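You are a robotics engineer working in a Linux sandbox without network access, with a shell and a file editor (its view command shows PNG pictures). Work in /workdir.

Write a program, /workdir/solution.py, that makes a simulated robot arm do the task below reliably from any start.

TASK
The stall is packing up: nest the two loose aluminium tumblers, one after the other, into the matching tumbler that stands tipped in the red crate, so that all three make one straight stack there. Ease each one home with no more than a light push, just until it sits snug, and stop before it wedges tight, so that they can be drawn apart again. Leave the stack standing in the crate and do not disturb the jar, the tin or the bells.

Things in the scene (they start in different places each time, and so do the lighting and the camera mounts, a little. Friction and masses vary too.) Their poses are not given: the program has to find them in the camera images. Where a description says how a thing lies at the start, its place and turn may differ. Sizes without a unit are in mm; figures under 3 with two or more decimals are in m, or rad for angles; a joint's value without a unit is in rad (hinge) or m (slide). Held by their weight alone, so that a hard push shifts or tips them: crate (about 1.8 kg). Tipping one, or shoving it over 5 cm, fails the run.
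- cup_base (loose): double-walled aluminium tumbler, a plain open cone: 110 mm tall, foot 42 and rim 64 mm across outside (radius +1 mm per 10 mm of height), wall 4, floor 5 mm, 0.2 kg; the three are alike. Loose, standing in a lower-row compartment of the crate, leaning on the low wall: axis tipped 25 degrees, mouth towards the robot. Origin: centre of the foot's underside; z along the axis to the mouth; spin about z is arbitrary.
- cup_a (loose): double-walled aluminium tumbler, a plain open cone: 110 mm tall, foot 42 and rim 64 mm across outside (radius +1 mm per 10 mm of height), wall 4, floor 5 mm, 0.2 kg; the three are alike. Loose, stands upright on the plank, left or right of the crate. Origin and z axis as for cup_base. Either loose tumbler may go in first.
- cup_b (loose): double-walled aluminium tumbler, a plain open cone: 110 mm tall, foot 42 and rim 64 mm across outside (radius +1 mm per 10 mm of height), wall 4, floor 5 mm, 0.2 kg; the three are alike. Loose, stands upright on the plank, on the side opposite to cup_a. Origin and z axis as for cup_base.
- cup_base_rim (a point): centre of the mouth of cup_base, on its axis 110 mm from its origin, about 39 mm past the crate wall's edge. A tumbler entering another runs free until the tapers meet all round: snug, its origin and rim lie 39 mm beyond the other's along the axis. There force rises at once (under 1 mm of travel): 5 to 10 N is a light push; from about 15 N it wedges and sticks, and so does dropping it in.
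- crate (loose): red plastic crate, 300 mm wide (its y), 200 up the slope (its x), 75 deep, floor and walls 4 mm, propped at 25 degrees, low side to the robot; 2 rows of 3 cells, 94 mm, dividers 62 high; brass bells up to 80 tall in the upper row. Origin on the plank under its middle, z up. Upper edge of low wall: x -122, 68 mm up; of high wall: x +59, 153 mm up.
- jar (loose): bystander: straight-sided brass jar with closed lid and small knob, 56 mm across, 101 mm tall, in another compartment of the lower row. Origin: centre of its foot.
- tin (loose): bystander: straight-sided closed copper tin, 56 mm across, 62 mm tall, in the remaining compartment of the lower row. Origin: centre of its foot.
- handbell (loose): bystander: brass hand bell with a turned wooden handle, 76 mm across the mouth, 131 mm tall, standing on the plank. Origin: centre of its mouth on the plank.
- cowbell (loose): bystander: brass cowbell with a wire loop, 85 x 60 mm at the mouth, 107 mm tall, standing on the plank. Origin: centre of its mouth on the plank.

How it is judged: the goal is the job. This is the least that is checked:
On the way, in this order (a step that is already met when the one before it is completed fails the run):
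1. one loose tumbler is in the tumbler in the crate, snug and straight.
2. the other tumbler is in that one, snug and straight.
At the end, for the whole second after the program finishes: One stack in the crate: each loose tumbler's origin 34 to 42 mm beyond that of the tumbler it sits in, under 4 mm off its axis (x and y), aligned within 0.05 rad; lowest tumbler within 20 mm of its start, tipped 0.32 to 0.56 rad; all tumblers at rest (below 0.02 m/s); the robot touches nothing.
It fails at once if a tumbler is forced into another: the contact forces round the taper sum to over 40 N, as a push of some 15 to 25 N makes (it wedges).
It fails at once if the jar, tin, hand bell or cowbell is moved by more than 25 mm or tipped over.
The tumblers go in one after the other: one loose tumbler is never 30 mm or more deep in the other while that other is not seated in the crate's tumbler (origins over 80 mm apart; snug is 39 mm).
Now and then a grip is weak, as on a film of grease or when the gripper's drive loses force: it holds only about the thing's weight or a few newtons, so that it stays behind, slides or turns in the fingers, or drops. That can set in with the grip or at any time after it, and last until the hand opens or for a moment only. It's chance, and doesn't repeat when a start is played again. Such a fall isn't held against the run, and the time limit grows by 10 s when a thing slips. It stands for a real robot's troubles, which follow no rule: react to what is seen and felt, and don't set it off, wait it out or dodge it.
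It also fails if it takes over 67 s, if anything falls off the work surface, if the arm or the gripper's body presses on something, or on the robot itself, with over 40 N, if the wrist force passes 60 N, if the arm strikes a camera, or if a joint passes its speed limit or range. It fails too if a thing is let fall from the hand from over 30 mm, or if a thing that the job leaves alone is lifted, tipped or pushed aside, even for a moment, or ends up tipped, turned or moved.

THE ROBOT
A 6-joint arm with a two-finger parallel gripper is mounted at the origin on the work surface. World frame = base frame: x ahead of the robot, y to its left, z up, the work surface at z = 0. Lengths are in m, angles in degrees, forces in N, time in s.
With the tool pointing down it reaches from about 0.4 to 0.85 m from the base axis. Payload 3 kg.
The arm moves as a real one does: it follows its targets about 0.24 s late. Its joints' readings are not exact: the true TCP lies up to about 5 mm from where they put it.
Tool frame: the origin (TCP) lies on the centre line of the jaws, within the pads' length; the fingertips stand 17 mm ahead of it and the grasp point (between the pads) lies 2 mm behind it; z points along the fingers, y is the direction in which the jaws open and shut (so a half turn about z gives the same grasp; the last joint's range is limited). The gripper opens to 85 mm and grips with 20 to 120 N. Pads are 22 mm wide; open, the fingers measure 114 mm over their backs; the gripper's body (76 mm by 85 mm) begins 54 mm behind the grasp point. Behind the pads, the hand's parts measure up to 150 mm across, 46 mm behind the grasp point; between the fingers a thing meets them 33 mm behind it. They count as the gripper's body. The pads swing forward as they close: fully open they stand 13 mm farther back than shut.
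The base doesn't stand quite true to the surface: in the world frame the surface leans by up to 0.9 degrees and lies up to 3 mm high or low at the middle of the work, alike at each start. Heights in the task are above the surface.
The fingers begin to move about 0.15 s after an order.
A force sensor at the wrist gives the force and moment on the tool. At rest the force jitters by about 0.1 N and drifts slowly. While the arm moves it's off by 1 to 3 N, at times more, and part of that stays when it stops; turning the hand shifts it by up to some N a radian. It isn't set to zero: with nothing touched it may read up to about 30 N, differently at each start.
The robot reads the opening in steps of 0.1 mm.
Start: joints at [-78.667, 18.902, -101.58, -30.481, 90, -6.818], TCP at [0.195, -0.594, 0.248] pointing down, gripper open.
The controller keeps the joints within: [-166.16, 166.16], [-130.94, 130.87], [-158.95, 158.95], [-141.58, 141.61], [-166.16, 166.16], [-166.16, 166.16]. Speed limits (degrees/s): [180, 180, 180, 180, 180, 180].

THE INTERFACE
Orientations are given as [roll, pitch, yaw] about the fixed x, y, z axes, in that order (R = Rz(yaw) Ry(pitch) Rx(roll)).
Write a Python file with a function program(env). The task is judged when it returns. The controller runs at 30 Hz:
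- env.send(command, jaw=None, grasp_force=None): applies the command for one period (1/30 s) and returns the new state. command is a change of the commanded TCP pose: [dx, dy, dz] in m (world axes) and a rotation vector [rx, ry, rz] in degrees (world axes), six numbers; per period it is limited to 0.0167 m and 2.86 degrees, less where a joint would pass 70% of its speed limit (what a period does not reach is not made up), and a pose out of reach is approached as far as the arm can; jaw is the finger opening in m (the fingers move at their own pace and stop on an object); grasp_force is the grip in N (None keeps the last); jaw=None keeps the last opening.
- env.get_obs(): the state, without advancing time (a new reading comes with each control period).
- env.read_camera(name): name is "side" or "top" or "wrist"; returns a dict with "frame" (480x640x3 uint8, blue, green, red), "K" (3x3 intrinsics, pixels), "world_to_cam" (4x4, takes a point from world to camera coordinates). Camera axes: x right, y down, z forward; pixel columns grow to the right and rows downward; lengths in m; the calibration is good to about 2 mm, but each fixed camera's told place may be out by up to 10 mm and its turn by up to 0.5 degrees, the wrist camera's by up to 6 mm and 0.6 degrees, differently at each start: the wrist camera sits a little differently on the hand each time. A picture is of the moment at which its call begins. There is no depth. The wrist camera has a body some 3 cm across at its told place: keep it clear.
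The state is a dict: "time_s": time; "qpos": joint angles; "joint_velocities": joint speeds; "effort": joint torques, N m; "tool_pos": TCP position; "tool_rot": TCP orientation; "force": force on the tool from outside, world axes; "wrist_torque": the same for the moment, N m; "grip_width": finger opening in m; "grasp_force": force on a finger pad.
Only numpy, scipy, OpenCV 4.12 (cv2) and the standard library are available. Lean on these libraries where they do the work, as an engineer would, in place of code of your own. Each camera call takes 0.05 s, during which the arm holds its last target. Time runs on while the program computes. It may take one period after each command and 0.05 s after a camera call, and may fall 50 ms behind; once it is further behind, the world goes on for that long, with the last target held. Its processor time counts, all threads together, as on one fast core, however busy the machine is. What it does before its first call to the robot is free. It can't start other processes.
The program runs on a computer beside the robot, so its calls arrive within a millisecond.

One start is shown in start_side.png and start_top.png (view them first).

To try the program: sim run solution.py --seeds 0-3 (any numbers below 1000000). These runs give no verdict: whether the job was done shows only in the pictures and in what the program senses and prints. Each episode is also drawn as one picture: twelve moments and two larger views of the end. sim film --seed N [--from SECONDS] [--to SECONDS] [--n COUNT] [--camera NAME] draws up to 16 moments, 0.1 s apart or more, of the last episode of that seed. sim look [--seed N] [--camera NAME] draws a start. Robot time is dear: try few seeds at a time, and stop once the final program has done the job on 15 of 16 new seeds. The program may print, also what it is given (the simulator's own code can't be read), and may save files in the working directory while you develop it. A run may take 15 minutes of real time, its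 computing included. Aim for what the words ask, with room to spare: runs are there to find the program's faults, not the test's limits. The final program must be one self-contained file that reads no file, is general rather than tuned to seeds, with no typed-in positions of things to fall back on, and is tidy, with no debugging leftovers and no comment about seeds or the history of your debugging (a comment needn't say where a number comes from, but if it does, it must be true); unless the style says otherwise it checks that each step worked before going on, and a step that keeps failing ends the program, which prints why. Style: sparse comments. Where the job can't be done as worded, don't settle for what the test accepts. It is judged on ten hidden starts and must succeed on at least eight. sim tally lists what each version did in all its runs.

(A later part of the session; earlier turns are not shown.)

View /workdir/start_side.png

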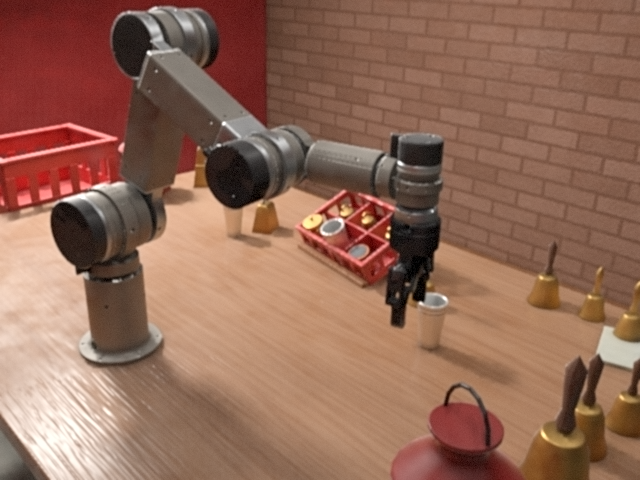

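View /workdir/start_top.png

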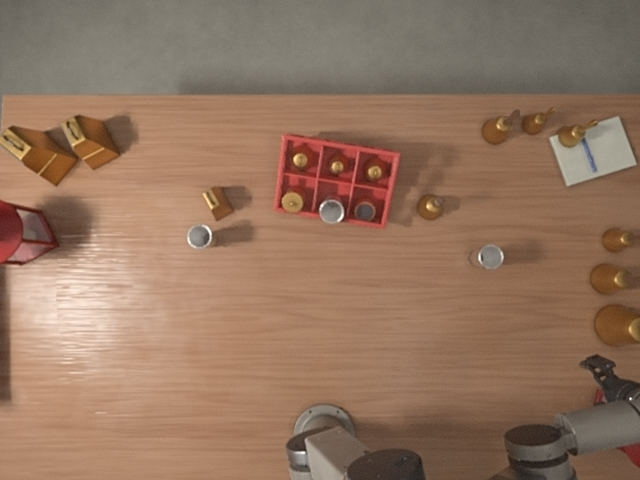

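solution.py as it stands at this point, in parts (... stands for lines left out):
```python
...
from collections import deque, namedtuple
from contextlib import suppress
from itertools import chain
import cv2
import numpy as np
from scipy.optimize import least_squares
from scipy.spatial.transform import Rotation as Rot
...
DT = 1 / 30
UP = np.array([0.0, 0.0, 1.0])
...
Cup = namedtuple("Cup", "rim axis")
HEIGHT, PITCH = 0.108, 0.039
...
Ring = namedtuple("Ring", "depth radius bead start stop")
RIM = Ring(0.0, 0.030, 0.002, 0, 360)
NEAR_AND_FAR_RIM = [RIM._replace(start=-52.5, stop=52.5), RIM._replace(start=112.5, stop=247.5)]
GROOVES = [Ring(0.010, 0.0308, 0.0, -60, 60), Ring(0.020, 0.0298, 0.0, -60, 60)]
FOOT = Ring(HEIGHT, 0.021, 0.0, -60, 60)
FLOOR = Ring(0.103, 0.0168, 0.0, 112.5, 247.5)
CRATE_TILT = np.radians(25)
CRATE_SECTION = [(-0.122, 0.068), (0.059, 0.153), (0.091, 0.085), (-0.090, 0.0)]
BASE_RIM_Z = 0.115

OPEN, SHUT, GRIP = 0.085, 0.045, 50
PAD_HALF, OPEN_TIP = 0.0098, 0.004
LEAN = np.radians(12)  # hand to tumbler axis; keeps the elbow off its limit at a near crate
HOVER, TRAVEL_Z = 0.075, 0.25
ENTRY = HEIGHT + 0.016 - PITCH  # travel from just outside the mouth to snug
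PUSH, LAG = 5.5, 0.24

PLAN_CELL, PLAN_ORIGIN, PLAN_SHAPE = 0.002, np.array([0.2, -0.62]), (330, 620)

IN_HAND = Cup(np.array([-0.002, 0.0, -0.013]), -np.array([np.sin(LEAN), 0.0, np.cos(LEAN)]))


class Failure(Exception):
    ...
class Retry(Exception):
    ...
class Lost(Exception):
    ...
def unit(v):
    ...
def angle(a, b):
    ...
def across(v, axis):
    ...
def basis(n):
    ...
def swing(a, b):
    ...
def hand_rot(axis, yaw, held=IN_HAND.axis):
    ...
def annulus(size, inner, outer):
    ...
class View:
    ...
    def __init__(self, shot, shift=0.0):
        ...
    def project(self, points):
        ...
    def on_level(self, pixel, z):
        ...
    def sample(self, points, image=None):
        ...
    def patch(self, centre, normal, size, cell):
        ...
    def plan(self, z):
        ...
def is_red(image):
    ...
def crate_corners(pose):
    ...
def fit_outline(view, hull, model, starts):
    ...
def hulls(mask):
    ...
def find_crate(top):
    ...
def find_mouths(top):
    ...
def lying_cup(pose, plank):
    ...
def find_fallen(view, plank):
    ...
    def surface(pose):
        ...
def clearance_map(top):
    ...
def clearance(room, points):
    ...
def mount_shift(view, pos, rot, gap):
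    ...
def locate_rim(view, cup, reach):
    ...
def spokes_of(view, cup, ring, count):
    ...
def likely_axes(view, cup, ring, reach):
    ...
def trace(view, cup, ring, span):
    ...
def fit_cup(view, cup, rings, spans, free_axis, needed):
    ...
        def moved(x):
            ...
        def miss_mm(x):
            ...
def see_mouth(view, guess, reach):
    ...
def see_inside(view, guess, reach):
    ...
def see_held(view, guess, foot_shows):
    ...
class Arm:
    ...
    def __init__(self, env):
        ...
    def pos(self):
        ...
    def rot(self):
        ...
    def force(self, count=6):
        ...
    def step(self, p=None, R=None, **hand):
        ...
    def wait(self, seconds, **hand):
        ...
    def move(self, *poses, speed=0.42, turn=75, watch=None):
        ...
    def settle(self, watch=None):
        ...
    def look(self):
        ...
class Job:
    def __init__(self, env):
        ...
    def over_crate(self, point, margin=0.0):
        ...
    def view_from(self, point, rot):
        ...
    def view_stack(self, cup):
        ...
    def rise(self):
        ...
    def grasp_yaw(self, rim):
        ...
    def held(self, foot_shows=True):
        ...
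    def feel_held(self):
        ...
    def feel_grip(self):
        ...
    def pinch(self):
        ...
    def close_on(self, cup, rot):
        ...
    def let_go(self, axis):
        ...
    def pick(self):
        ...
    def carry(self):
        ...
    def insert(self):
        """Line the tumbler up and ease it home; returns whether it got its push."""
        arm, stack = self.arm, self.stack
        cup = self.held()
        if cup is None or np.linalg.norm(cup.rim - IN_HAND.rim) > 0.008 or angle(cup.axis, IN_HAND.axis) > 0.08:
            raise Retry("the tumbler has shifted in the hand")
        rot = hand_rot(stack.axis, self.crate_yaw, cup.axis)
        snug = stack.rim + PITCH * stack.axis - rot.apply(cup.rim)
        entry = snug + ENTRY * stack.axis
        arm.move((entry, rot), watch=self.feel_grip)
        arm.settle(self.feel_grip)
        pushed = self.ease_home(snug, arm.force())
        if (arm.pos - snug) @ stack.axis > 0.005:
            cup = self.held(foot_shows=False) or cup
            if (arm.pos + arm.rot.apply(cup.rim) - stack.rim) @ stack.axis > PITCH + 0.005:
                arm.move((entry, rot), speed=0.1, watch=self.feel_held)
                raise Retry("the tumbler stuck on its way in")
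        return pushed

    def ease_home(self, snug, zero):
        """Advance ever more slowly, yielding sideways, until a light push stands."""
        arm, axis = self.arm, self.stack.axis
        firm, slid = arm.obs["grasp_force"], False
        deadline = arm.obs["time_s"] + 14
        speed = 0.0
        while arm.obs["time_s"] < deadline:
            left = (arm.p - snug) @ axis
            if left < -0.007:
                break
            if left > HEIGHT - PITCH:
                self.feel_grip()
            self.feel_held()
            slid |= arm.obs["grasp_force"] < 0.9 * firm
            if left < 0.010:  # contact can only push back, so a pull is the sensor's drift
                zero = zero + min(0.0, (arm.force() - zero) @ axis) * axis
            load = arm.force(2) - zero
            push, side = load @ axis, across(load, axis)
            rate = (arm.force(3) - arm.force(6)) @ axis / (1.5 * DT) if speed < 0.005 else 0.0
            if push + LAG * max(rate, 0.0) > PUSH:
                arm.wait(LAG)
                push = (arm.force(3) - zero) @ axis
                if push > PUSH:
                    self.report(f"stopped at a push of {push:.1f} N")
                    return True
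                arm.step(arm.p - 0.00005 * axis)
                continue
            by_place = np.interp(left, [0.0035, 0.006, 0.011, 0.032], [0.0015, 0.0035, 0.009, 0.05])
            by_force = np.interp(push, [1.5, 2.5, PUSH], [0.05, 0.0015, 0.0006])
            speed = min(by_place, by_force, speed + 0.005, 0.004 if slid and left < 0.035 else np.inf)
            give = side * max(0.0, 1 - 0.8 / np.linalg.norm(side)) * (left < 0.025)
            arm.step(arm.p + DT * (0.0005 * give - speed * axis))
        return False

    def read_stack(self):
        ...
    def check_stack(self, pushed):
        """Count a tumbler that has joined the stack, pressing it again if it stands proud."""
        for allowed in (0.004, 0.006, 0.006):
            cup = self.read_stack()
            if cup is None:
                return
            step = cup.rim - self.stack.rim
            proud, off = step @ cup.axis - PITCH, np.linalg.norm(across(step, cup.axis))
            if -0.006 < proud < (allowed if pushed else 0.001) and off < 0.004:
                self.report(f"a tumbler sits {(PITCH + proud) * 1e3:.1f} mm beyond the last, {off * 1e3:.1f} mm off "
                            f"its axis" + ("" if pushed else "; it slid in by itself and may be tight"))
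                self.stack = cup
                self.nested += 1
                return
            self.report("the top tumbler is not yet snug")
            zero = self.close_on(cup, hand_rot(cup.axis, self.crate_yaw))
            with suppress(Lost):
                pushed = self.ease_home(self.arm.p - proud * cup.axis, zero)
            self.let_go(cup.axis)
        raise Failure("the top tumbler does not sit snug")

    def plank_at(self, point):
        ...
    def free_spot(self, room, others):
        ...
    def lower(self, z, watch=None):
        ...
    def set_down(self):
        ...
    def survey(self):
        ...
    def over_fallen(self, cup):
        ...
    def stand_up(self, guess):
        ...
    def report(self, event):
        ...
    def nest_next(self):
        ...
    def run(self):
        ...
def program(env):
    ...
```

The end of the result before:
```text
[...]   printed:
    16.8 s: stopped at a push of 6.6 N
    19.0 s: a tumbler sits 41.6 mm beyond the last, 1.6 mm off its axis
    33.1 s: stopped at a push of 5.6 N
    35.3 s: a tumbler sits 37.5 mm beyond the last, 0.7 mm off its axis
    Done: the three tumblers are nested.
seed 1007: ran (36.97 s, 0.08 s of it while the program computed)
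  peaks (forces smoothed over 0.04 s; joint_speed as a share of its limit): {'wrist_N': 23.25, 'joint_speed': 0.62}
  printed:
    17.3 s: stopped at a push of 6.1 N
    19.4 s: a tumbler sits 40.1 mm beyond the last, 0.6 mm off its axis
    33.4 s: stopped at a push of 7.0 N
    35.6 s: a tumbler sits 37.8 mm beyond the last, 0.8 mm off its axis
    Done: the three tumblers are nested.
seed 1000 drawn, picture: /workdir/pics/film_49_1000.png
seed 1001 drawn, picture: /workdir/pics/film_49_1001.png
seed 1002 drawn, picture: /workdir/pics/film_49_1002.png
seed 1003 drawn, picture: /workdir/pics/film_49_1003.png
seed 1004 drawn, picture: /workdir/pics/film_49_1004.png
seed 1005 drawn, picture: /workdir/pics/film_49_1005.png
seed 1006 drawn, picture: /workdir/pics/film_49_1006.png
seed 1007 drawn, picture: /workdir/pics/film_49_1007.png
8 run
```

```bash
cd /workdir; cat > t12.py <<'E'
from solution import *
import pickle
np.set_printoptions(precision=1,suppress=True,legacy='1.25')
def pr(o): return o['tool_pos'],Rot.from_euler('xyz',o['tool_rot'],degrees=True)
I=[]
for fn in ('172641','172667','176081','175074','173167'):
    D=pickle.load(open(f'd/r_{fn}.pk','rb')); n,o,c=D['S'][1]; sh=mount_shift(View(c),*pr(o),o['grip_width']);prev=None
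    for n,o,c in D['S'][2:]:
        p,R=pr(o)
        if n!='wrist' or o['grip_width']<.07 or p[2]<.205: continue
        v=View(c,R.apply(sh)); ax=R.apply(IN_HAND.axis); g=Cup(p-.13*ax-.012*unit(across(-UP,ax)),ax); cup=see_inside(v,g,.03)
        if cup is None: continue
        h=np.arange(-.015,.095,.0002); sp=spokes_of(v,cup,Ring(0,0,0,-25,25),100)
        im=v.sample(cup.rim-h[:,None,None]*cup.axis+.030*sp)
        pf=cv2.GaussianBlur(im[...,0].mean(1)[:,None],(0,0),6).ravel()
        d=np.gradient(pf); e=[round(h[m][d[m].argmin()]*1e3,1) for m in [(h>k)&(h<k+.014) for k in (0,.039,.078)]]
        print(fn,round(o['time_s']),None if prev is None else round((cup.rim-prev)@ax*1e3,1),e,np.diff(e)); prev=cup.rim
        if fn in('172641','172667'): I.append(cv2.resize(c['frame'][0:240,200:440],None,fx=2.5,fy=2.5,interpolation=cv2.INTER_CUBIC))
cv2.imwrite('m.png',np.vstack([np.hstack(I[:3]),np.hstack(I[3:6])]))
E
python3 t12.py
```

View /workdir/m.png

```text
172641 3 None [6.8, 49.8, 78.0] [43.  28.2]
172641 16 42.2 [4.2, 45.4, 82.0] [41.2 36.6]
172641 34 37.3 [6.4, 52.2, 88.4] [45.8 36.2]
172667 3 None [6.8, 49.4, 91.8] [42.6 42.4]
172667 21 38.0 [8.8, 49.4, 84.8] [40.6 35.4]
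172667 36 40.8 [8.0, 50.6, 89.6] [42.6 39. ]
176081 3 None [8.0, 49.2, 81.2] [41.2 32. ]
176081 18 38.6 [10.4, 51.0, 83.2] [40.6 32.2]
176081 34 41.0 [9.6, 49.0, 88.4] [39.4 39.4]
175074 3 None [6.8, 52.8, 79.6] [46.  26.8]
175074 21 39.9 [7.0, 46.4, 83.2] [39.4 36.8]
175074 38 38.9 [6.4, 48.2, 87.0] [41.8 38.8]
173167 3 None [7.0, 52.8, 78.0] [45.8 25.2]
173167 29 41.1 [6.0, 46.8, 89.8] [40.8 43. ]
173167 46 37.5 [5.8, 51.0, 87.0] [45.2 36. ]
```

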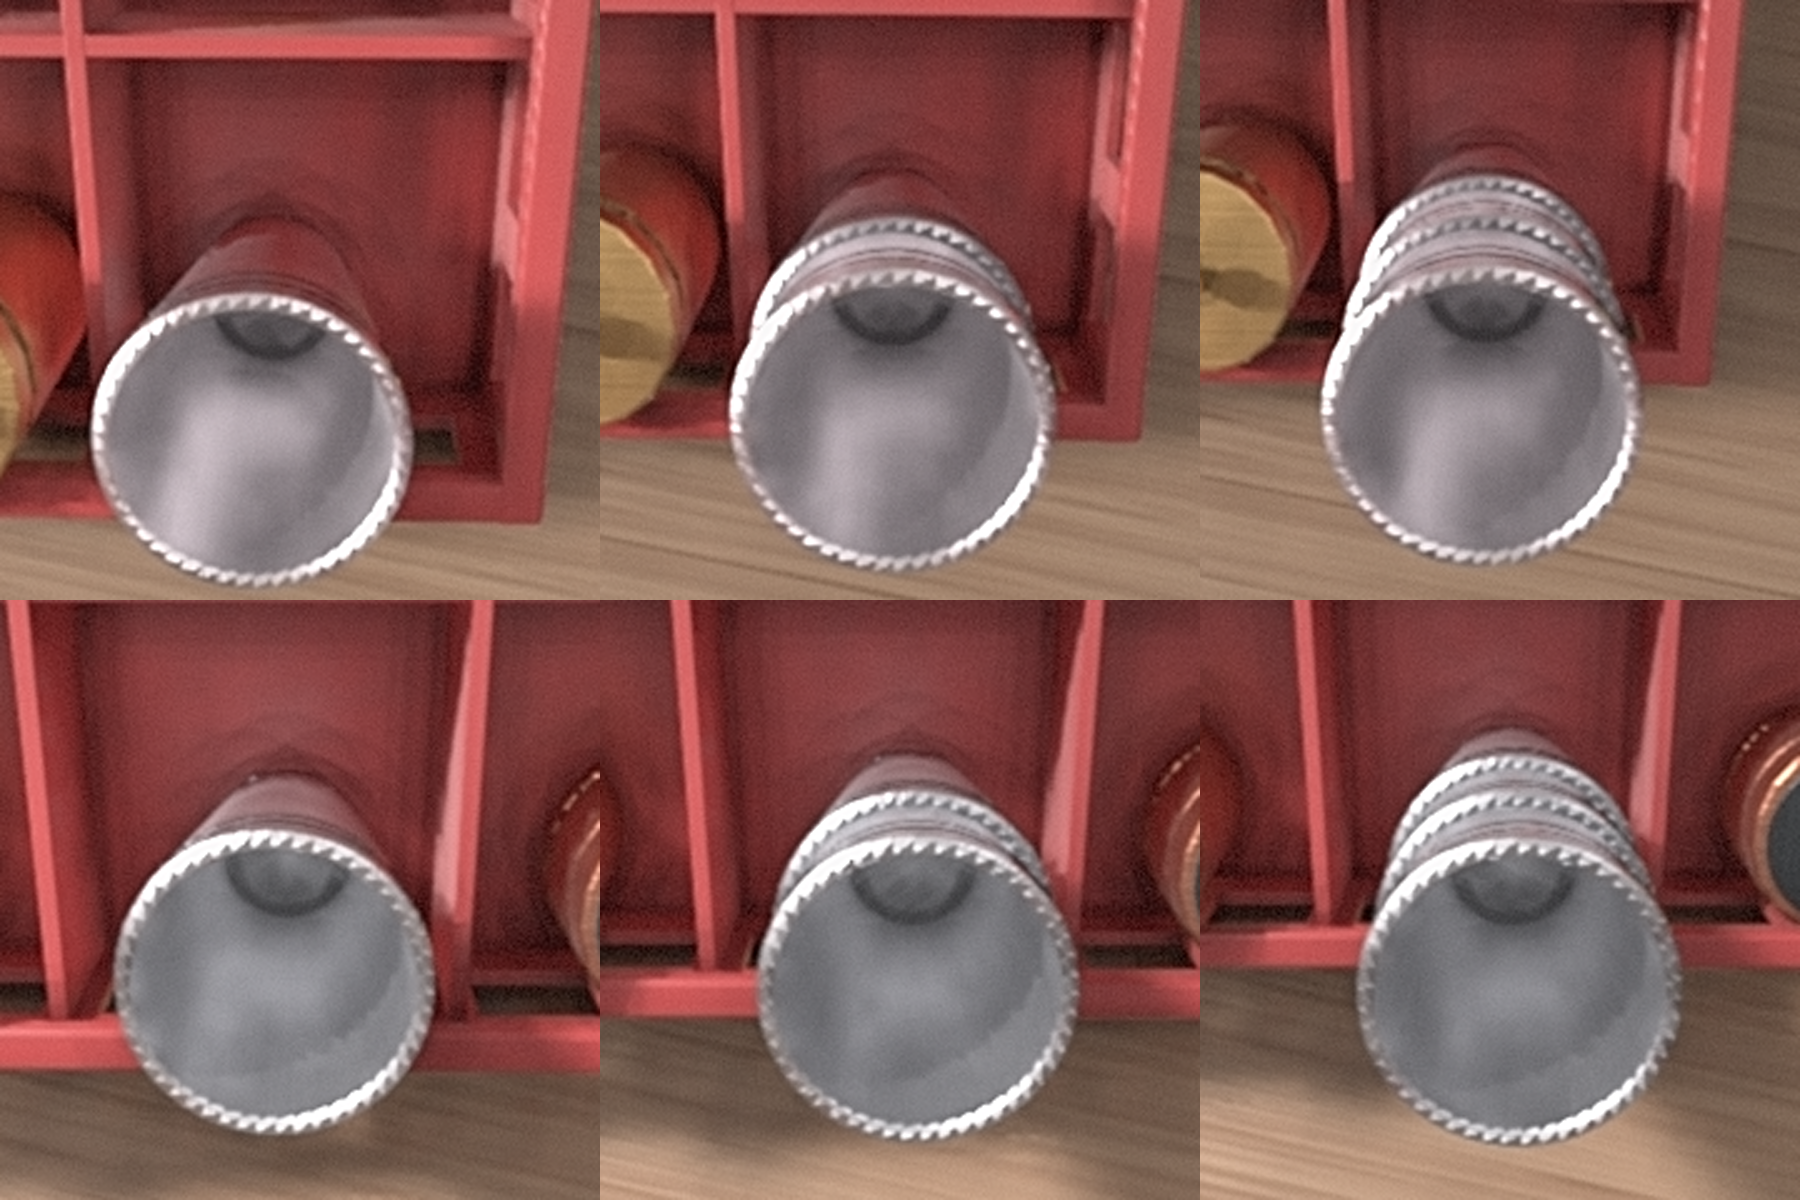

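```bash
cd /workdir; cat > rel.txt <<'E'
_eh=Job.ease_home
def _ease(self,snug,zero):
    a=self.arm; L=a.env.log; n=len(L); r=_eh(self,snug,zero); ax=self.stack.axis; R=hand_rot(ax,self.crate_yaw,-UP).inv()
    P=np.array([(l['tool_pos']-snug)@ax*1e3 for l in L[n:]]);F=np.array([R.apply(l['force']-zero) for l in L[n:]])
    print('  end %.1f'%P[-1],[ (d,F[abs(P-P[-1]-d)<.12].mean(0)) for d in (4,2,1,.5) if (abs(P-P[-1]-d)<.12).any()],F[-3:].mean(0))
    def w():
        v=a.look(); g=Cup(a.pos+a.rot.apply(IN_HAND.rim),ax); g=locate_rim(v,g,.01)
        c=fit_cup(v,g,NEAR_AND_FAR_RIM+GROOVES,(.003,.002,.0015),False,30); return c.rim if c else np.full(3,np.nan)
    self.w=w; self.before=np.mean([w(),w()],0); return r
Job.ease_home=_ease
_mv=Arm.move
def _lg(self,axis):
    a=self.arm
    def mv(*p,**k):
        del a.move
        if getattr(self,'w',None): print('  release moved',hand_rot(axis,self.crate_yaw,-UP).inv().apply(np.mean([self.w(),self.w()],0)-self.before)*1e3); self.w=None
        a.move(*p,**k)
    a.move=mv; _lg0(self,axis)
_lg0=Job.let_go; Job.let_go=_lg
E
cat solution.py wrap.txt rel.txt > devrel.py; sim run devrel.py --seeds 139,141,27,1005,1006 | grep -v 'drawn\|peaks\|qmin' | sed 's/array//g'
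```

```text
seed 139: ran (35.72 s)
  printed:
    14.1 s: stopped at a push of 5.6 N
      end 4.2 [(4, ([-0.1,  0.1, -0.4])), (2, ([ 0.4, -0.4, -0.8])), (1, ([ 1. , -0.8, -2.8])), (0.5, ([ 1.3, -1. , -4.1]))] [ 1.7 -0.9 -5.5]
      release moved [0.9 0.2 0.1]
    16.4 s: a tumbler sits 42.1 mm beyond the last, 2.1 mm off its axis
    32.0 s: stopped at a push of 5.7 N
      end 0.8 [(4, ([-0.8, -0.2, -0.4])), (2, ([-0.7, -0.9, -0.5])), (1, ([-0.6, -1.9, -2.7])), (0.5, ([-0.5, -2.1, -3.6]))] [-0.4 -2.3 -5.7]
      release moved [-0.4 -1.   0.2]
    34.4 s: a tumbler sits 37.7 mm beyond the last, 1.1 mm off its axis
    Done: the three tumblers are nested.
seed 141: ran (40.5 s)
  printed:
    7.2 s: the grip went weak
    21.7 s: stopped at a push of 7.4 N
      end 1.2 [(4, ([ 0.3, -0.2,  0.3])), (2, ([ 0.3, -0.6, -0.4])), (1, ([ 0.3, -0.9, -1.2])), (0.5, ([ 0.6, -1. , -2.4]))] [ 0.7 -1.3 -7.2]
      release moved [ 0.1  0.1 -0.1]
    24.0 s: a tumbler sits 39.1 mm beyond the last, 0.8 mm off its axis
    36.8 s: stopped at a push of 5.8 N
      end 3.8 [(4, ([ 0.3, -0.2, -1. ])), (2, ([ 0. , -1. , -1.8])), (1, ([-0.1, -1.5, -3.7])), (0.5, ([ 0.5, -1.6, -4.2]))] [ 0.3 -2.2 -5.8]
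      release moved [-0.2 -0.3  1.4]
    39.1 s: a tumbler sits 40.3 mm beyond the last, 1.0 mm off its axis
    Done: the three tumblers are nested.
    WEAK 3 [(6.97, 0.4, 10, 62.7, 96), (7.0, 0.4, 7, 63.0, 96), (7.03, 0.5, 6, 63.0, 96)] ... [] [(7.03, 0.5, 6, 63.0, 96)]
seed 27: ran (55.7 s, 0.05 s of it while the program computed)
  printed:
    18.4 s: stopped at a push of 6.9 N
      end 1.5 [(4, ([-0.4, -0.1, -0.1])), (2, ([-0.4, -0.2, -0.4])), (1, ([ 0.1, -0.3, -0.7])), (0.5, ([-0.2, -0.4, -0.7]))] [ 0.5 -0.3 -6.8]
      release moved [-0.1 -0.2 -0.1]
    20.7 s: a tumbler sits 39.1 mm beyond the last, 0.9 mm off its axis
    33.3 s: stopped at a push of 5.6 N
      end 5.2 [(4, ([-0.4, -1.1, -1.4])), (2, ([-0.7, -1.2, -2.8])), (1, ([-0.6, -1.2, -3.4])), (0.5, ([-0.7, -1.6, -4.3]))] [-0.5 -2.1 -5.6]
    34.7 s: the tumbler stuck on its way in
      release moved [nan nan nan]
    51.9 s: stopped at a push of 6.1 N
      end 2.8 [(4, ([-0.7, -0.2, -0. ])), (2, ([-0.1, -0.6, -0.9])), (1, ([ 0.4, -1.1, -2.7])), (0.5, ([ 0.6, -1.3, -3.9]))] [ 1.3 -1.4 -5.9]
      release moved [0.1 0.2 0.6]
    54.3 s: a tumbler sits 40.1 mm beyond the last, 1.7 mm off its axis
    Done: the three tumblers are nested.
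seed 1005: ran (46.32 s)
  printed:
    6.6 s: the grip went weak
    10.7 s: the grip went weak
    24.5 s: stopped at a push of 7.4 N
      end 1.6 [(4, ([-0.4, -0.1, -0.7])), (2, ([-0.8, -0.5, -0.7])), (1, ([-0.9,  1. , -1.1])), (0.5, ([-0.8,  1.4, -2. ]))] [-0.4  1.8 -7.4]
      release moved [-0.5 -0.   0. ]
    26.9 s: a tumbler sits 41.6 mm beyond the last, 1.5 mm off its axis
    42.6 s: stopped at a push of 6.6 N
      end -1.2 [(4, ([-1.1, -0.3, -1.1])), (2, ([-1.4, -0.1, -1.3])), (1, ([-1.4, -0.4, -1.3])), (0.5, ([-1.5, -0.7, -2.3]))] [-1.5 -1.  -6.6]
      release moved [-1.8  0.1  0.4]
    45.0 s: a tumbler sits 36.3 mm beyond the last, 1.0 mm off its axis
    Done: the three tumblers are nested.
    WEAK 6 [(6.37, 0.4, 11, 62.7, 98), (6.4, 0.4, 9, 62.8, 98), (6.43, 0.5, 8, 62.8, 98), (10.48, 0.4, 13, 62.5, 98), (10.52, 0.4, 8, 63.0, 98), (10.55, 0.5, 6, 63.0, 98)] ... [] [(10.55, 0.5, 6, 63.0, 98)]
seed 1006: ran (36.73 s, 0.05 s of it while the program computed)
  printed:
    17.0 s: stopped at a push of 7.3 N
      end 2.6 [(4, ([-0. ,  0.3, -0.1])), (2, ([0.1, 0.1, 0.2])), (1, ([-0. , -0.1, -1.1])), (0.5, ([ 0.1,  0.8, -0.9]))] [ 0.5  1.4 -6.9]
      release moved [0.2 0.5 0. ]
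    19.4 s: a tumbler sits 41.2 mm beyond the last, 1.4 mm off its axis
    33.0 s: stopped at a push of 6.8 N
      end 0.5 [(4, ([-0.8, -0.4, -1.3])), (2, ([-1. , -0.3, -1.5])), (1, ([-1.2, -0.6, -1.6])), (0.5, ([-0.9, -0.8, -2.3]))] [-1.3 -1.  -6.8]
      release moved [-1.  -0.1  0.2]
    35.4 s: a tumbler sits 37.4 mm beyond the last, 0.7 mm off its axis
    Done: the three tumblers are nested.
5 run
```

```bash
cd /workdir; python3 - <<'E'
s=open('solution.py').read()
def R(a,b):
    global s
    assert a in s,a
    s=s.replace(a,b)
R("PUSH, LAG = 5.5, 0.24","PUSH, MOST_PUSH = 5.5, 8.5\nLAG = 0.24")
R("        speed = 0.0\n        while","""        speed, history = 0.0, []

        def home(push):
            \"\"\"The tapers meet with a steep rise; a slow one is friction.\"\"\"
            earlier = [felt for place, felt in history if place > arm.pos @ axis + 0.0005]
            return push > MOST_PUSH or push > max(PUSH, (earlier[-1] if earlier else 0.0) + 3.0)

        while""")
R("            if push + LAG * max(rate, 0.0) > PUSH:\n","            history.append((arm.pos @ axis, push))\n            if home(push + LAG * max(rate, 0.0)):\n")
R("                if push > PUSH:\n","                if home(push):\n")
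R("[1.5, 2.5, PUSH], [0.05, 0.0015, 0.0006]","[1.5, 2.5, PUSH], [0.05, 0.0015, 0.0008]")
R("0.0005 * give","0.0008 * give")
R("@ stack.axis > 0.005:","@ stack.axis > 0.006:")
R("> PITCH + 0.005:","> PITCH + 0.006:")
R("def home(push)","def is_home(push)");R("if home(push","if is_home(push")
open('solution.py','w').write(s)
E
cat solution.py wrap.txt rel.txt > devrel.py; sim run devrel.py --seeds 139,141,27,11,1002 | grep -v 'drawn\|peaks\|qmin' | sed 's/array//g'
```

```text
seed 139: ran (55.88 s, 0.05 s of it while the program computed)
  printed:
    14.8 s: stopped at a push of 7.7 N
      end 3.3 [(4, ([-0.1, -0.3, -0.6])), (2, ([ 0.9, -0.6, -2.7])), (1, ([ 1.4, -0.9, -4.4])), (0.5, ([ 1.2, -0.4, -4.3]))] [ 0.9 -1.  -7.6]
      release moved [ 0.5  0.  -0.8]
    17.2 s: a tumbler sits 42.6 mm beyond the last, 2.0 mm off its axis
    25.6 s: the tumbler has shifted in the hand
    34.8 s: the grip went weak
    52.2 s: stopped at a push of 6.3 N
      end 0.6 [(4, ([-0.8, -0.8, -0.7])), (2, ([-0.5, -0.9, -1.3])), (1, ([-0.4, -1.2, -2. ])), (0.5, ([-0.3, -1.3, -2.8]))] [-0.2 -1.9 -6.3]
      release moved [ 0.7 -0.2 -1.7]
    54.5 s: a tumbler sits 37.9 mm beyond the last, 1.7 mm off its axis
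    Done: the three tumblers are nested.
    WEAK 103 [(34.75, 1.2, 34, 61.9, 209), (34.78, 1.3, 27, 62.1, 220), (34.82, 1.3, 25, 62.3, 231), (34.85, 1.3, 25, 62.3, 240), (34.88, 1.4, 25, 62.3, 249), (34.92, 1.4, 24, 62.3, 256)] ... [(34.95, 1.4, 24, 62.3, 262), (35.28, 1.8, 24, 62.3, 279), (35.62, 2.1, 24, 62.3, 190), (35.95, 2.4, 23, 62.3, 131), (36.28, 2.8, 23, 62.3, 123), (36.67, 3.1, 23, 62.3, 120), (37.0, 3.5, 24, 62.3, 105), (37.33, 3.8, 24, 62.3, 103)] [(38.2, 4.7, 25, 62.3, 98)]
seed 141: ran (37.35 s)
  printed:
    17.6 s: stopped at a push of 8.7 N
      end 1.4 [(4, ([-0.2, -0.2, -0.1])), (2, ([-0.5, -1.1, -1.3])), (1, ([ 0. , -1.6, -3.5])), (0.5, ([ 0.3, -1.6, -4.5]))] [ 0.5 -1.8 -8.2]
      release moved [ 0.1  0.  -0.2]
    20.0 s: a tumbler sits 39.2 mm beyond the last, 0.8 mm off its axis
    33.6 s: stopped at a push of 8.8 N
      end 2.6 [(4, ([-0.6, -0.9, -0.9])), (2, ([-0.8, -1.7, -2.9])), (1, ([-0.6, -1.7, -4.5])), (0.5, ([-0.4, -2.3, -6.2]))] [-0.5 -3.  -8.8]
      release moved [0.  0.2 0.1]
    36.0 s: a tumbler sits 40.4 mm beyond the last, 1.3 mm off its axis
    Done: the three tumblers are nested.
seed 27: ran (37.65 s)
  printed:
    18.4 s: stopped at a push of 7.0 N
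      end 1.5 [(4, ([-0.4, -0.1, -0.1])), (2, ([-0.4, -0.2, -0.4])), (1, ([ 0. , -0.3, -0.7])), (0.5, ([-0.2, -0.4, -0.7]))] [ 0.4 -0.3 -6.8]
      release moved [-0.2 -0.2 -0.1]
    20.7 s: a tumbler sits 39.1 mm beyond the last, 0.9 mm off its axis
    34.0 s: stopped at a push of 8.5 N
      end 4.1 [(4, ([-0.6, -0.9, -1.8])), (2, ([-0.8, -1.2, -3.2])), (1, ([-0.7, -2.1, -5.2])), (0.5, ([-0.6, -2.7, -6.7]))] [-0.6 -3.4 -8.5]
      release moved [-0.  -0.9  2.3]
    36.3 s: a tumbler sits 39.7 mm beyond the last, 0.9 mm off its axis
    Done: the three tumblers are nested.
seed 11: ran (39.08 s)
  printed:
    18.7 s: stopped at a push of 6.8 N
      end -0.3 [(4, ([-0.4, -0.7, -1.3])), (2, ([-0.7, -1.1, -1.6])), (1, ([-0.5, -1.3, -1.9])), (0.5, ([-0.5, -1.4, -2.1]))] [-0.2 -1.8 -6.8]
      release moved [ 0.1 -0.7 -0. ]
    21.1 s: a tumbler sits 38.4 mm beyond the last, 1.1 mm off its axis
    35.3 s: stopped at a push of 6.8 N
      end 0.7 [(4, ([-1.2, -0.4, -0.5])), (2, ([-1. , -0.4, -0.7])), (1, ([-1. , -0.1, -2.2])), (0.5, ([-1.3, -0. , -3.6]))] [-1.   0.2 -6.7]
      release moved [ 0.5 -1.  -0.8]
    37.7 s: a tumbler sits 38.7 mm beyond the last, 0.7 mm off its axis
    Done: the three tumblers are nested.
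seed 1002: ran (43.88 s)
  printed:
    7.0 s: the grip went weak
    21.0 s: stopped at a push of 6.2 N
      end 1.5 [(4, ([ 0.8,  0.2, -1.1])), (2, ([ 1.5,  0. , -1.7])), (1, ([ 1.2,  0.2, -2.2])), (0.5, ([ 1.1,  0.4, -2.7]))] [ 0.9  0.7 -5.6]
      release moved [ 0.1 -0.1 -0.2]
    23.4 s: a tumbler sits 39.2 mm beyond the last, 0.5 mm off its axis
    27.0 s: the grip went weak
    40.1 s: stopped at a push of 6.5 N
      end 2.0 [(4, ([ 0.7, -0.3, -0.3])), (2, ([ 0.8, -0.6, -0.7])), (1, ([ 0.9, -0.6, -1.3])), (0.5, ([ 0.9, -0.8, -2.1]))] [ 0.7 -0.9 -6.5]
      release moved [ 0.1 -0.2 -0.1]
    42.5 s: a tumbler sits 40.4 mm beyond the last, 1.2 mm off its axis
    Done: the three tumblers are nested.
    WEAK 4 [(26.77, 0.4, 10, 62.7, 93), (26.8, 0.4, 7, 63.0, 93), (26.83, 0.4, 6, 63.1, 93), (26.87, 0.5, 6, 63.1, 93)] ... [] [(26.87, 0.5, 6, 63.1, 93)]
5 run
```

```bash
cd /workdir; cat > t13.py <<'E'
from solution import *
import pickle,glob,os
np.set_printoptions(precision=1,suppress=True,legacy='1.25')
def pr(o): return o['tool_pos'],Rot.from_euler('xyz',o['tool_rot'],degrees=True)
for fn in sorted(glob.glob('d/r_*'),key=os.path.getmtime)[-12:]:
    D=pickle.load(open(fn,'rb')); n,o,c=D['S'][1]; sh=mount_shift(View(c),*pr(o),o['grip_width']);cup=None
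    for n,o,c in D['S'][2:]:
        p,R=pr(o)
        if n!='wrist' or p[2]<.205: continue
        v=View(c,R.apply(sh)); ax=R.apply(IN_HAND.axis)
        if o['grip_width']>.07:
            cup=see_inside(v,Cup(p-.13*ax-.012*unit(across(-UP,ax)),ax),.03) or cup; continue
        NR=RIM._replace(start=-97.5,stop=97.5)
        k=fit_cup(v,cup,[NR],(.004,.003,.002),False,12); k2=k and fit_cup(v,next(likely_axes(v,k,FLOOR,.004)),[NR,FLOOR],(.002,.0015),True,18)
        T=(R*swing(-UP,IN_HAND.axis)).inv()
        L=[l for l in D['log'] if l['time_s']>o['time_s']]; e=next(i for i,l in enumerate(L) if l.get('k_jaw')==OPEN)
        F=T.apply(np.mean([l['force'] for l in L[e-4:e]],0)-np.mean([l['force'] for l in L[e+10:e+15]],0))
        print(fn[4:10],round(o['time_s']),k and T.apply(k.rim-cup.rim)*1e3,k2 and T.apply(k2.axis-cup.axis)[:2]*57,'F',F)
E
python3 t13.py
```

```text
173209 20 [ 0.2  0.2 -2.3] [-0.2 -0.1] F [ 0.6 -1.  -1.2]
173209 31 [ 0.1  0.1 -1.9] [-0.  -0.3] F [-0.9  1.  -4.1]
173209 65 [-0.9  0.   0.4] [-0.2 -0.2] F [-1.7  0.  -6.4]
173003 11 [-0.5  0.1 -1.8] [-0.7 -0.2] F [ 0.4 -0.7  0.1]
173003 22 [-0.6  0.  -0.7] [-0.5  0.1] F [-0.3  0.2 -0. ]
173003 32 [-0.6  0.  -0.7] [-0.5 -0. ] F [-0.6  0.6 -4.1]
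172667 10 [-0.1 -0.5 -0.8] [-0.2 -0.4] F [-1.3 -1.7 -4.7]
172667 28 [-0.4 -0.2 -0.4] [-0.2  0. ] F [-1.4 -2.4 -5.1]
176081 10 [-0.  -0.  -0.3] [ 0.2 -0.5] F [-0.5  0.7 -3.6]
176081 27 [-0.3  0.1  0.2] [-0.1 -0. ] F [-0.1  1.3 -4. ]
175074 11 [ 0.6 -0.4 -2.6] [-0.3 -0.2] F [-0.6  0.9 -4.1]
175074 29 [-0.6 -0.2 -0.2] [-0.2  0. ] F [-1.9 -1.8 -4.4]
172955 18 [ 0.1 -0.  -1.8] [0.1 0.2] F [-1.   1.4 -5. ]
172955 34 [-1.8 -0.1  1.5] [-0.5  0.1] F [-2.8 -0.7 -4.5]
175555 11 [ 0.2 -0.  -1.8] [-0.2  0.1] F [-0.5  1.2 -4.9]
175555 26 [-1.5 -0.4  1.5] [-0.3 -0. ] F [-2.3 -1.2 -4.3]
170993 11 [ 0.7  0.  -2.6] [-0.3  0. ] F [-0.2 -1.8 -6.3]
170993 28 [-0.8 -0.2 -0.5] [-0.6 -0. ] F [-0.9 -3.1 -7.3]
173043 12 [ 0.4 -0.3 -1.8] [-0.1 -0.2] F [-0.6 -0.3 -4.4]
173043 28 [-0.8 -0.3 -0. ] [-0.4  0. ] F [-1.4 -3.4 -6.5]
174560 11 [ 0.3 -0.4 -2.9] [-0.4 -0.1] F [-1.  -1.7 -4.7]
174560 28 [-0.5 -0.3 -0.5] [-0.5  0.1] F [-1.6  0.5 -5.1]
172641 9 [ 1.   0.1 -3.4] [-0.2  0.2] F [-0.1 -1.2 -5.7]
172641 26 [-1.1 -0.4 -0.2] [-0.7 -0.1] F [ 0.6 -0.9 -1.3]
172641 45 [-1.3 -0.4  0.3] [-0.6 -0. ] F [-1.1 -2.  -4.7]
174449 15 [ 0.9  0.  -2.3] [-0.  -0.2] F [ 0.   0.8 -4. ]
174449 34 [-0.6 -0.3 -0.3] [-0.5 -0.1] F [ 0.  -0.6 -4.8]
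```

```bash
cd /workdir; sed -i 's/0.0008 \* give/0.002 * give/' solution.py; cat solution.py wrap.txt rel.txt > devrel.py; sim run devrel.py --seeds 141,27,109 | grep -v 'drawn\|peaks\|qmin' | sed 's/array//g'; python3 -c "
from solution import *
import pickle
np.set_printoptions(precision=1,suppress=True)
D=pickle.load(open('d/r_173043.pk','rb'));L=D['log'];e=max(i for i,l in enumerate(L) if l.get('k_jaw')==SHUT);e=next(i for i in range(e,len(L)) if L[i].get('k_jaw')==OPEN)
T=(Rot.from_euler('xyz',L[e]['tool_rot'],degrees=True)*swing(-UP,IN_HAND.axis)).inv()
for l in L[e-130:e+20:5]: print(round(l['time_s'],1),T.apply(l['tool_pos']-L[e]['tool_pos'])*1e3,T.apply(l['force']-L[e-170]['force']),T.apply(l['wrist_torque']-L[e-170]['wrist_torque'])*100)
"
```

```text
seed 141: ran (38.05 s, 0.07 s of it while the program computed)
  printed:
    18.1 s: stopped at a push of 8.8 N
      end 1.5 [(4, ([-0.3, -0.3, -0.2])), (2, ([-0.2, -1.6, -3. ])), (1, ([ 0.2, -1.4, -4.3])), (0.5, ([ 0.2, -1.6, -5.5]))] [ 0.5  3.8 -8.4]
      release moved [ 0.5  0.7 -0.2]
    20.4 s: a tumbler sits 39.2 mm beyond the last, 0.4 mm off its axis
    34.3 s: stopped at a push of 7.4 N
      end 2.0 [(4, ([-0.6, -0.7, -0. ])), (2, ([-0.4, -1.6, -3.2])), (1, ([-0.4, -2.1, -4.8])), (0.5, ([ 0.8,  0.7, -1.6]))] [-0.4  1.  -7.4]
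      release moved [-0.   0.5 -0.2]
    36.7 s: a tumbler sits 40.0 mm beyond the last, 0.3 mm off its axis
    Done: the three tumblers are nested.
seed 27: ran (38.85 s)
  printed:
    18.4 s: stopped at a push of 6.9 N
      end 1.5 [(4, ([-0.4, -0.1, -0.1])), (2, ([-0.4, -0.2, -0.4])), (1, ([ 0. , -0.3, -0.7])), (0.5, ([-0.2, -0.4, -0.7]))] [ 0.4 -0.3 -6.8]
      release moved [-0.2 -0.2 -0. ]
    20.7 s: a tumbler sits 39.0 mm beyond the last, 0.9 mm off its axis
    35.1 s: stopped at a push of 6.1 N
      end 2.4 [(4, ([-1.2, -1.3, -3.1])), (2, ([-0.5, -2.5, -6.7])), (1, ([-0.2,  0.9, -0.9])), (0.5, ([ 0.1,  1.2, -1.6]))] [ 0.3  1.7 -6.1]
      release moved [-0.1  0.3 -0. ]
    37.5 s: a tumbler sits 40.3 mm beyond the last, 0.6 mm off its axis
    Done: the three tumblers are nested.
seed 109: ran (52.38 s)
  printed:
      end -6.8 [(4, ([ 0.7, -0.5, -4.9])), (2, ([ 0.6, -0.1, -4.5])), (1, ([ 0.5, -0.3, -4.4])), (0.5, ([ 0.6, -0.2, -4.6]))] [ 1.  -0.2 -4.8]
      release moved [ 1.9 -0.6 -2.6]
    27.0 s: a tumbler sits 38.0 mm beyond the last, 1.0 mm off its axis; it slid in by itself and may be tight
    32.3 s: the grip went weak
    48.6 s: stopped at a push of 9.4 N
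      end 2.3 [(4, ([-0.9, -1. , -1.1])), (2, ([-1.3, -1.5, -2. ])), (1, ([0.8, 0.1, 0. ])), (0.5, ([ 1.8,  0.5, -1.9]))] [ 3.6  1.  -8.8]
      release moved [ 0.3 -0.  -0.1]
    51.0 s: a tumbler sits 40.5 mm beyond the last, 0.4 mm off its axis
    Done: the three tumblers are nested.
    WEAK 332 [(13.65, 7.3, 40, 61.7, 145), (13.68, 7.3, 30, 62.1, 145), (13.72, 7.3, 27, 62.1, 145), (13.75, 7.4, 27, 62.1, 144), (13.78, 7.4, 27, 62.1, 144), (13.82, 7.5, 26, 62.1, 144)] ... [(13.85, 7.5, 26, 62.1, 144), (14.18, 7.8, 26, 62.1, 143), (14.52, 8.2, 26, 62.1, 142), (14.85, 8.5, 26, 62.1, 141), (15.18, 8.8, 26, 62.1, 140), (15.52, 9.2, 26, 62.1, 140), (15.85, 9.5, 26, 62.1, 139), (16.18, 9.8, 26, 62.1, 139)] [(32.28, 1.7, 15, 62.5, 283)]
3 run
30.8 [  0.8   2.9 -16. ] [-1.1 -1.  -0.1] [18.3 -5.1  4.7]
31.0 [  0.8   2.9 -12.6] [-1.  -0.5 -0.9] [23.5 -8.3  4.7]
31.2 [  0.8   3.  -10.1] [-1.2 -0.9 -1.3] [24.4 -9.2  3.4]
31.3 [ 0.7  3.  -8.3] [-0.7 -0.8 -0.6] [26.7 -9.5  5.6]
31.5 [ 0.7  2.9 -6.9] [-1.2 -0.7 -1. ] [ 25.4 -12.6   5.6]
31.7 [ 0.7  2.9 -5.7] [-1.4 -0.4 -1.3] [ 26.4 -13.5   4.7]
31.8 [ 0.7  2.8 -4.8] [-1.4 -1.1 -2.2] [ 32.6 -18.5   5. ]
32.0 [ 0.6  2.7 -4.1] [-2.  -1.2 -3.1] [ 45.5 -21.6   5.8]
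32.2 [ 0.5  2.6 -3.5] [-1.4 -1.  -3.3] [ 42.9 -19.8   6.2]
32.3 [ 0.4  2.5 -3.2] [-1.5 -1.  -3.7] [ 49.  -21.3   6.5]
32.5 [ 0.4  2.5 -2.9] [-1.3 -1.5 -4.3] [ 54.4 -22.6   7.9]
32.7 [ 0.3  2.5 -2.7] [-1.1 -1.3 -4.8] [ 61.7 -23.3   8.5]
32.8 [ 0.3  2.5 -2.5] [-1.1 -2.  -5.4] [ 70.6 -25.6  11.8]
33.0 [ 0.3  2.4 -2.3] [-1.1 -2.3 -5.9] [ 77.8 -25.1  10. ]
33.2 [ 0.3  2.4 -2.1] [-1.3 -2.4 -6.8] [ 87.  -27.5  10.5]
33.3 [ 0.4  2.4 -1.9] [-1.3 -3.  -7.5] [101.4 -33.1  10.5]
33.5 [-0.2  1.4 -1.6] [-0.5  0.1 -1.6] [3.3 2.4 2.1]
33.7 [-0.5  0.5 -1.5] [-0.   1.2 -0.6] [-17.7  13.4  -3.7]
33.8 [-0.7  0.  -1.4] [ 0.2  0.6 -1.2] [-11.6  14.8  -3.2]
34.0 [-0.3  0.  -1.3] [-1.1  0.7 -0. ] [-11.5   0.3  -1.7]
34.2 [-0.1  0.  -1.2] [-1.1  1.  -1.1] [-18.8  -7.   -0.6]
34.3 [-0.1 -0.  -0.9] [-1.   0.9 -1. ] [-20.   -5.6  -0.9]
34.5 [-0.1 -0.  -0.7] [-0.7  1.  -1.2] [-21.7  -5.8  -1.9]
34.7 [-0.1 -0.  -0.5] [-0.8  1.3 -1.9] [-30.2  -5.5  -2.7]
34.8 [-0.1 -0.  -0.3] [-0.6  1.4 -3.2] [-36.8  -8.9  -4.9]
35.0 [-0.   0.  -0.1] [-0.5  1.8 -5.1] [-43.1 -13.2  -5.4]
35.3 [0. 0. 0.] [-0.2  1.9 -7.8] [-48.8 -23.1  -7. ]
35.4 [-0.1 -0.   0.2] [-0.2 -0.1 -1.4] [ 0.9  7.8 -0.3]
35.6 [-0.2 -0.   0.2] [ 0.1 -0.  -1.7] [ 1.  10.   2.1]
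35.8 [-0.2 -0.   0.2] [ 0.1 -0.  -1.7] [ 0.2 10.2  0.3]
```

```bash
cd /workdir; python3 - <<'E'
s=open('solution.py').read()
def R(a,b):
    global s
    assert a in s,a
    s=s.replace(a,b)
R('''            give = side * max(0.0, 1 - 0.8 / np.linalg.norm(side)) * (left < 0.025)
            arm.step(arm.p + DT * (0.002 * give - speed * axis))''','''            give = np.interp(np.linalg.norm(side), [0.8, 1.6], [0.0, 0.0022]) * (left < 0.025)
            if push > 3.5 and np.linalg.norm(side) > 1.6:
                speed *= 0.3
            arm.step(arm.p + DT * (give * unit(side) - speed * axis))''')
R("            if left < -0.007:","            if left < (-0.004 if slid else -0.007):")
R('"; it slid in by itself and may be tight"','"; its push was not felt, so it may be tight"')
open('solution.py','w').write(s)
E
cat solution.py wrap.txt rel.txt > devrel.py; sim run devrel.py --seeds 141,27,109,1005 | grep -v 'drawn\|peaks\|qmin' | sed 's/array//g' | cut -c1-220
```

```text
seed 141: ran (37.45 s)
  printed:
    17.5 s: stopped at a push of 9.5 N
      end 1.4 [(4, ([-0.2, -0.3, -0.1])), (2, ([-0.5, -1. , -1.2])), (1, ([ 0. , -1.5, -3.4])), (0.5, ([ 0.3, -1.5, -4.2]))] [ 0.7  5.  -9. ]
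      release moved [ 0.2 -0.2 -0.1]
    19.9 s: a tumbler sits 39.4 mm beyond the last, 0.7 mm off its axis
    33.7 s: stopped at a push of 5.6 N
      end 2.2 [(4, ([-0.6, -0.8, -0.7])), (2, ([-0.7, -1.4, -1.6])), (1, ([-0.3, -1.7, -4.3])), (0.5, ([ 0.7,  0.9, -1.5]))] [-0.2  0.8 -5.6]
      release moved [ 1.2  0.2 -2. ]
    36.1 s: a tumbler sits 40.2 mm beyond the last, 0.3 mm off its axis
    Done: the three tumblers are nested.
seed 27: ran (39.35 s)
  printed:
    18.4 s: stopped at a push of 7.0 N
      end 1.5 [(4, ([-0.4, -0.1, -0.1])), (2, ([-0.4, -0.2, -0.4])), (1, ([ 0.1, -0.3, -0.7])), (0.5, ([-0.3, -0.4, -0.7]))] [ 0.4 -0.5 -6.8]
      release moved [-0.2 -0.2 -0. ]
    20.8 s: a tumbler sits 39.3 mm beyond the last, 1.0 mm off its axis
    35.7 s: stopped at a push of 8.6 N
      end 1.9 [(4, ([-1. , -1. , -2.9])), (2, ([ 0.3,  0.6, -0.7])), (1, ([ 0.5,  0.2, -1. ])), (0.5, ([ 1. ,  0.3, -1.7]))] [ 0.3  1.  -8.6]
      release moved [-0.2  0.1 -0. ]
    38.0 s: a tumbler sits 39.8 mm beyond the last, 0.6 mm off its axis
    Done: the three tumblers are nested.
seed 109: ran (48.93 s, 0.26 s of it while the program computed)
  printed:
    17.5 s: stopped at a push of 5.9 N
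      end 0.4 [(4, ([-0.7, -0.5, -1.7])), (2, ([-0.3, -1.2, -2.7])), (1, ([-0.5, -0.6, -1.5])), (0.5, ([-0.4, -1. , -2.5]))] [-0.2 -1.7 -5.9]
      release moved [-0.2 -0.3 -0. ]
    19.9 s: a tumbler sits 38.1 mm beyond the last, 1.0 mm off its axis
    27.6 s: the tumbler has shifted in the hand
    45.1 s: stopped at a push of 6.6 N
      end 2.2 [(4, ([-0.3, -0.8, -0.8])), (2, ([-0.8, -0.6, -0.7])), (1, ([-0.6, -0.3, -0.6])), (0.5, ([-0.4, -0.3, -0.7]))] [-0.3 -0.7 -6.6]
      release moved [ 0.1 -0.8 -0.1]
    47.6 s: a tumbler sits 40.7 mm beyond the last, 0.8 mm off its axis
    Done: the three tumblers are nested.
    WEAK 1 [(27.46, 4.0, 31, 62.0, 249)] ... [] [(27.46, 4.0, 31, 62.0, 249)]
seed 1005: ran (36.93 s, 0.07 s of it while the program computed)
  printed:
    16.0 s: stopped at a push of 6.3 N
      end 1.8 [(4, ([-0.5, -0.3, -0.2])), (2, ([-0.5, -0.6, -0.7])), (1, ([-0.4,  0.3, -0.6])), (0.5, ([-0.1,  0.3, -1. ]))] [ 0.4  1.3 -6. ]
      release moved [-0.6 -0.   0.1]
    18.4 s: a tumbler sits 40.5 mm beyond the last, 1.0 mm off its axis
    33.2 s: stopped at a push of 7.2 N
      end 0.0 [(4, ([-0.2, -0.6, -0.7])), (2, ([-0.8,  0. , -1.2])), (1, ([-0.6,  0. , -1. ])), (0.5, ([-0.4, -1.3, -2.5]))] [-0.2 -1.6 -7.2]
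      release moved [-0.2 -0.   0. ]
    35.6 s: a tumbler sits 37.3 mm beyond the last, 0.4 mm off its axis
    Done: the three tumblers are nested.
4 run
```

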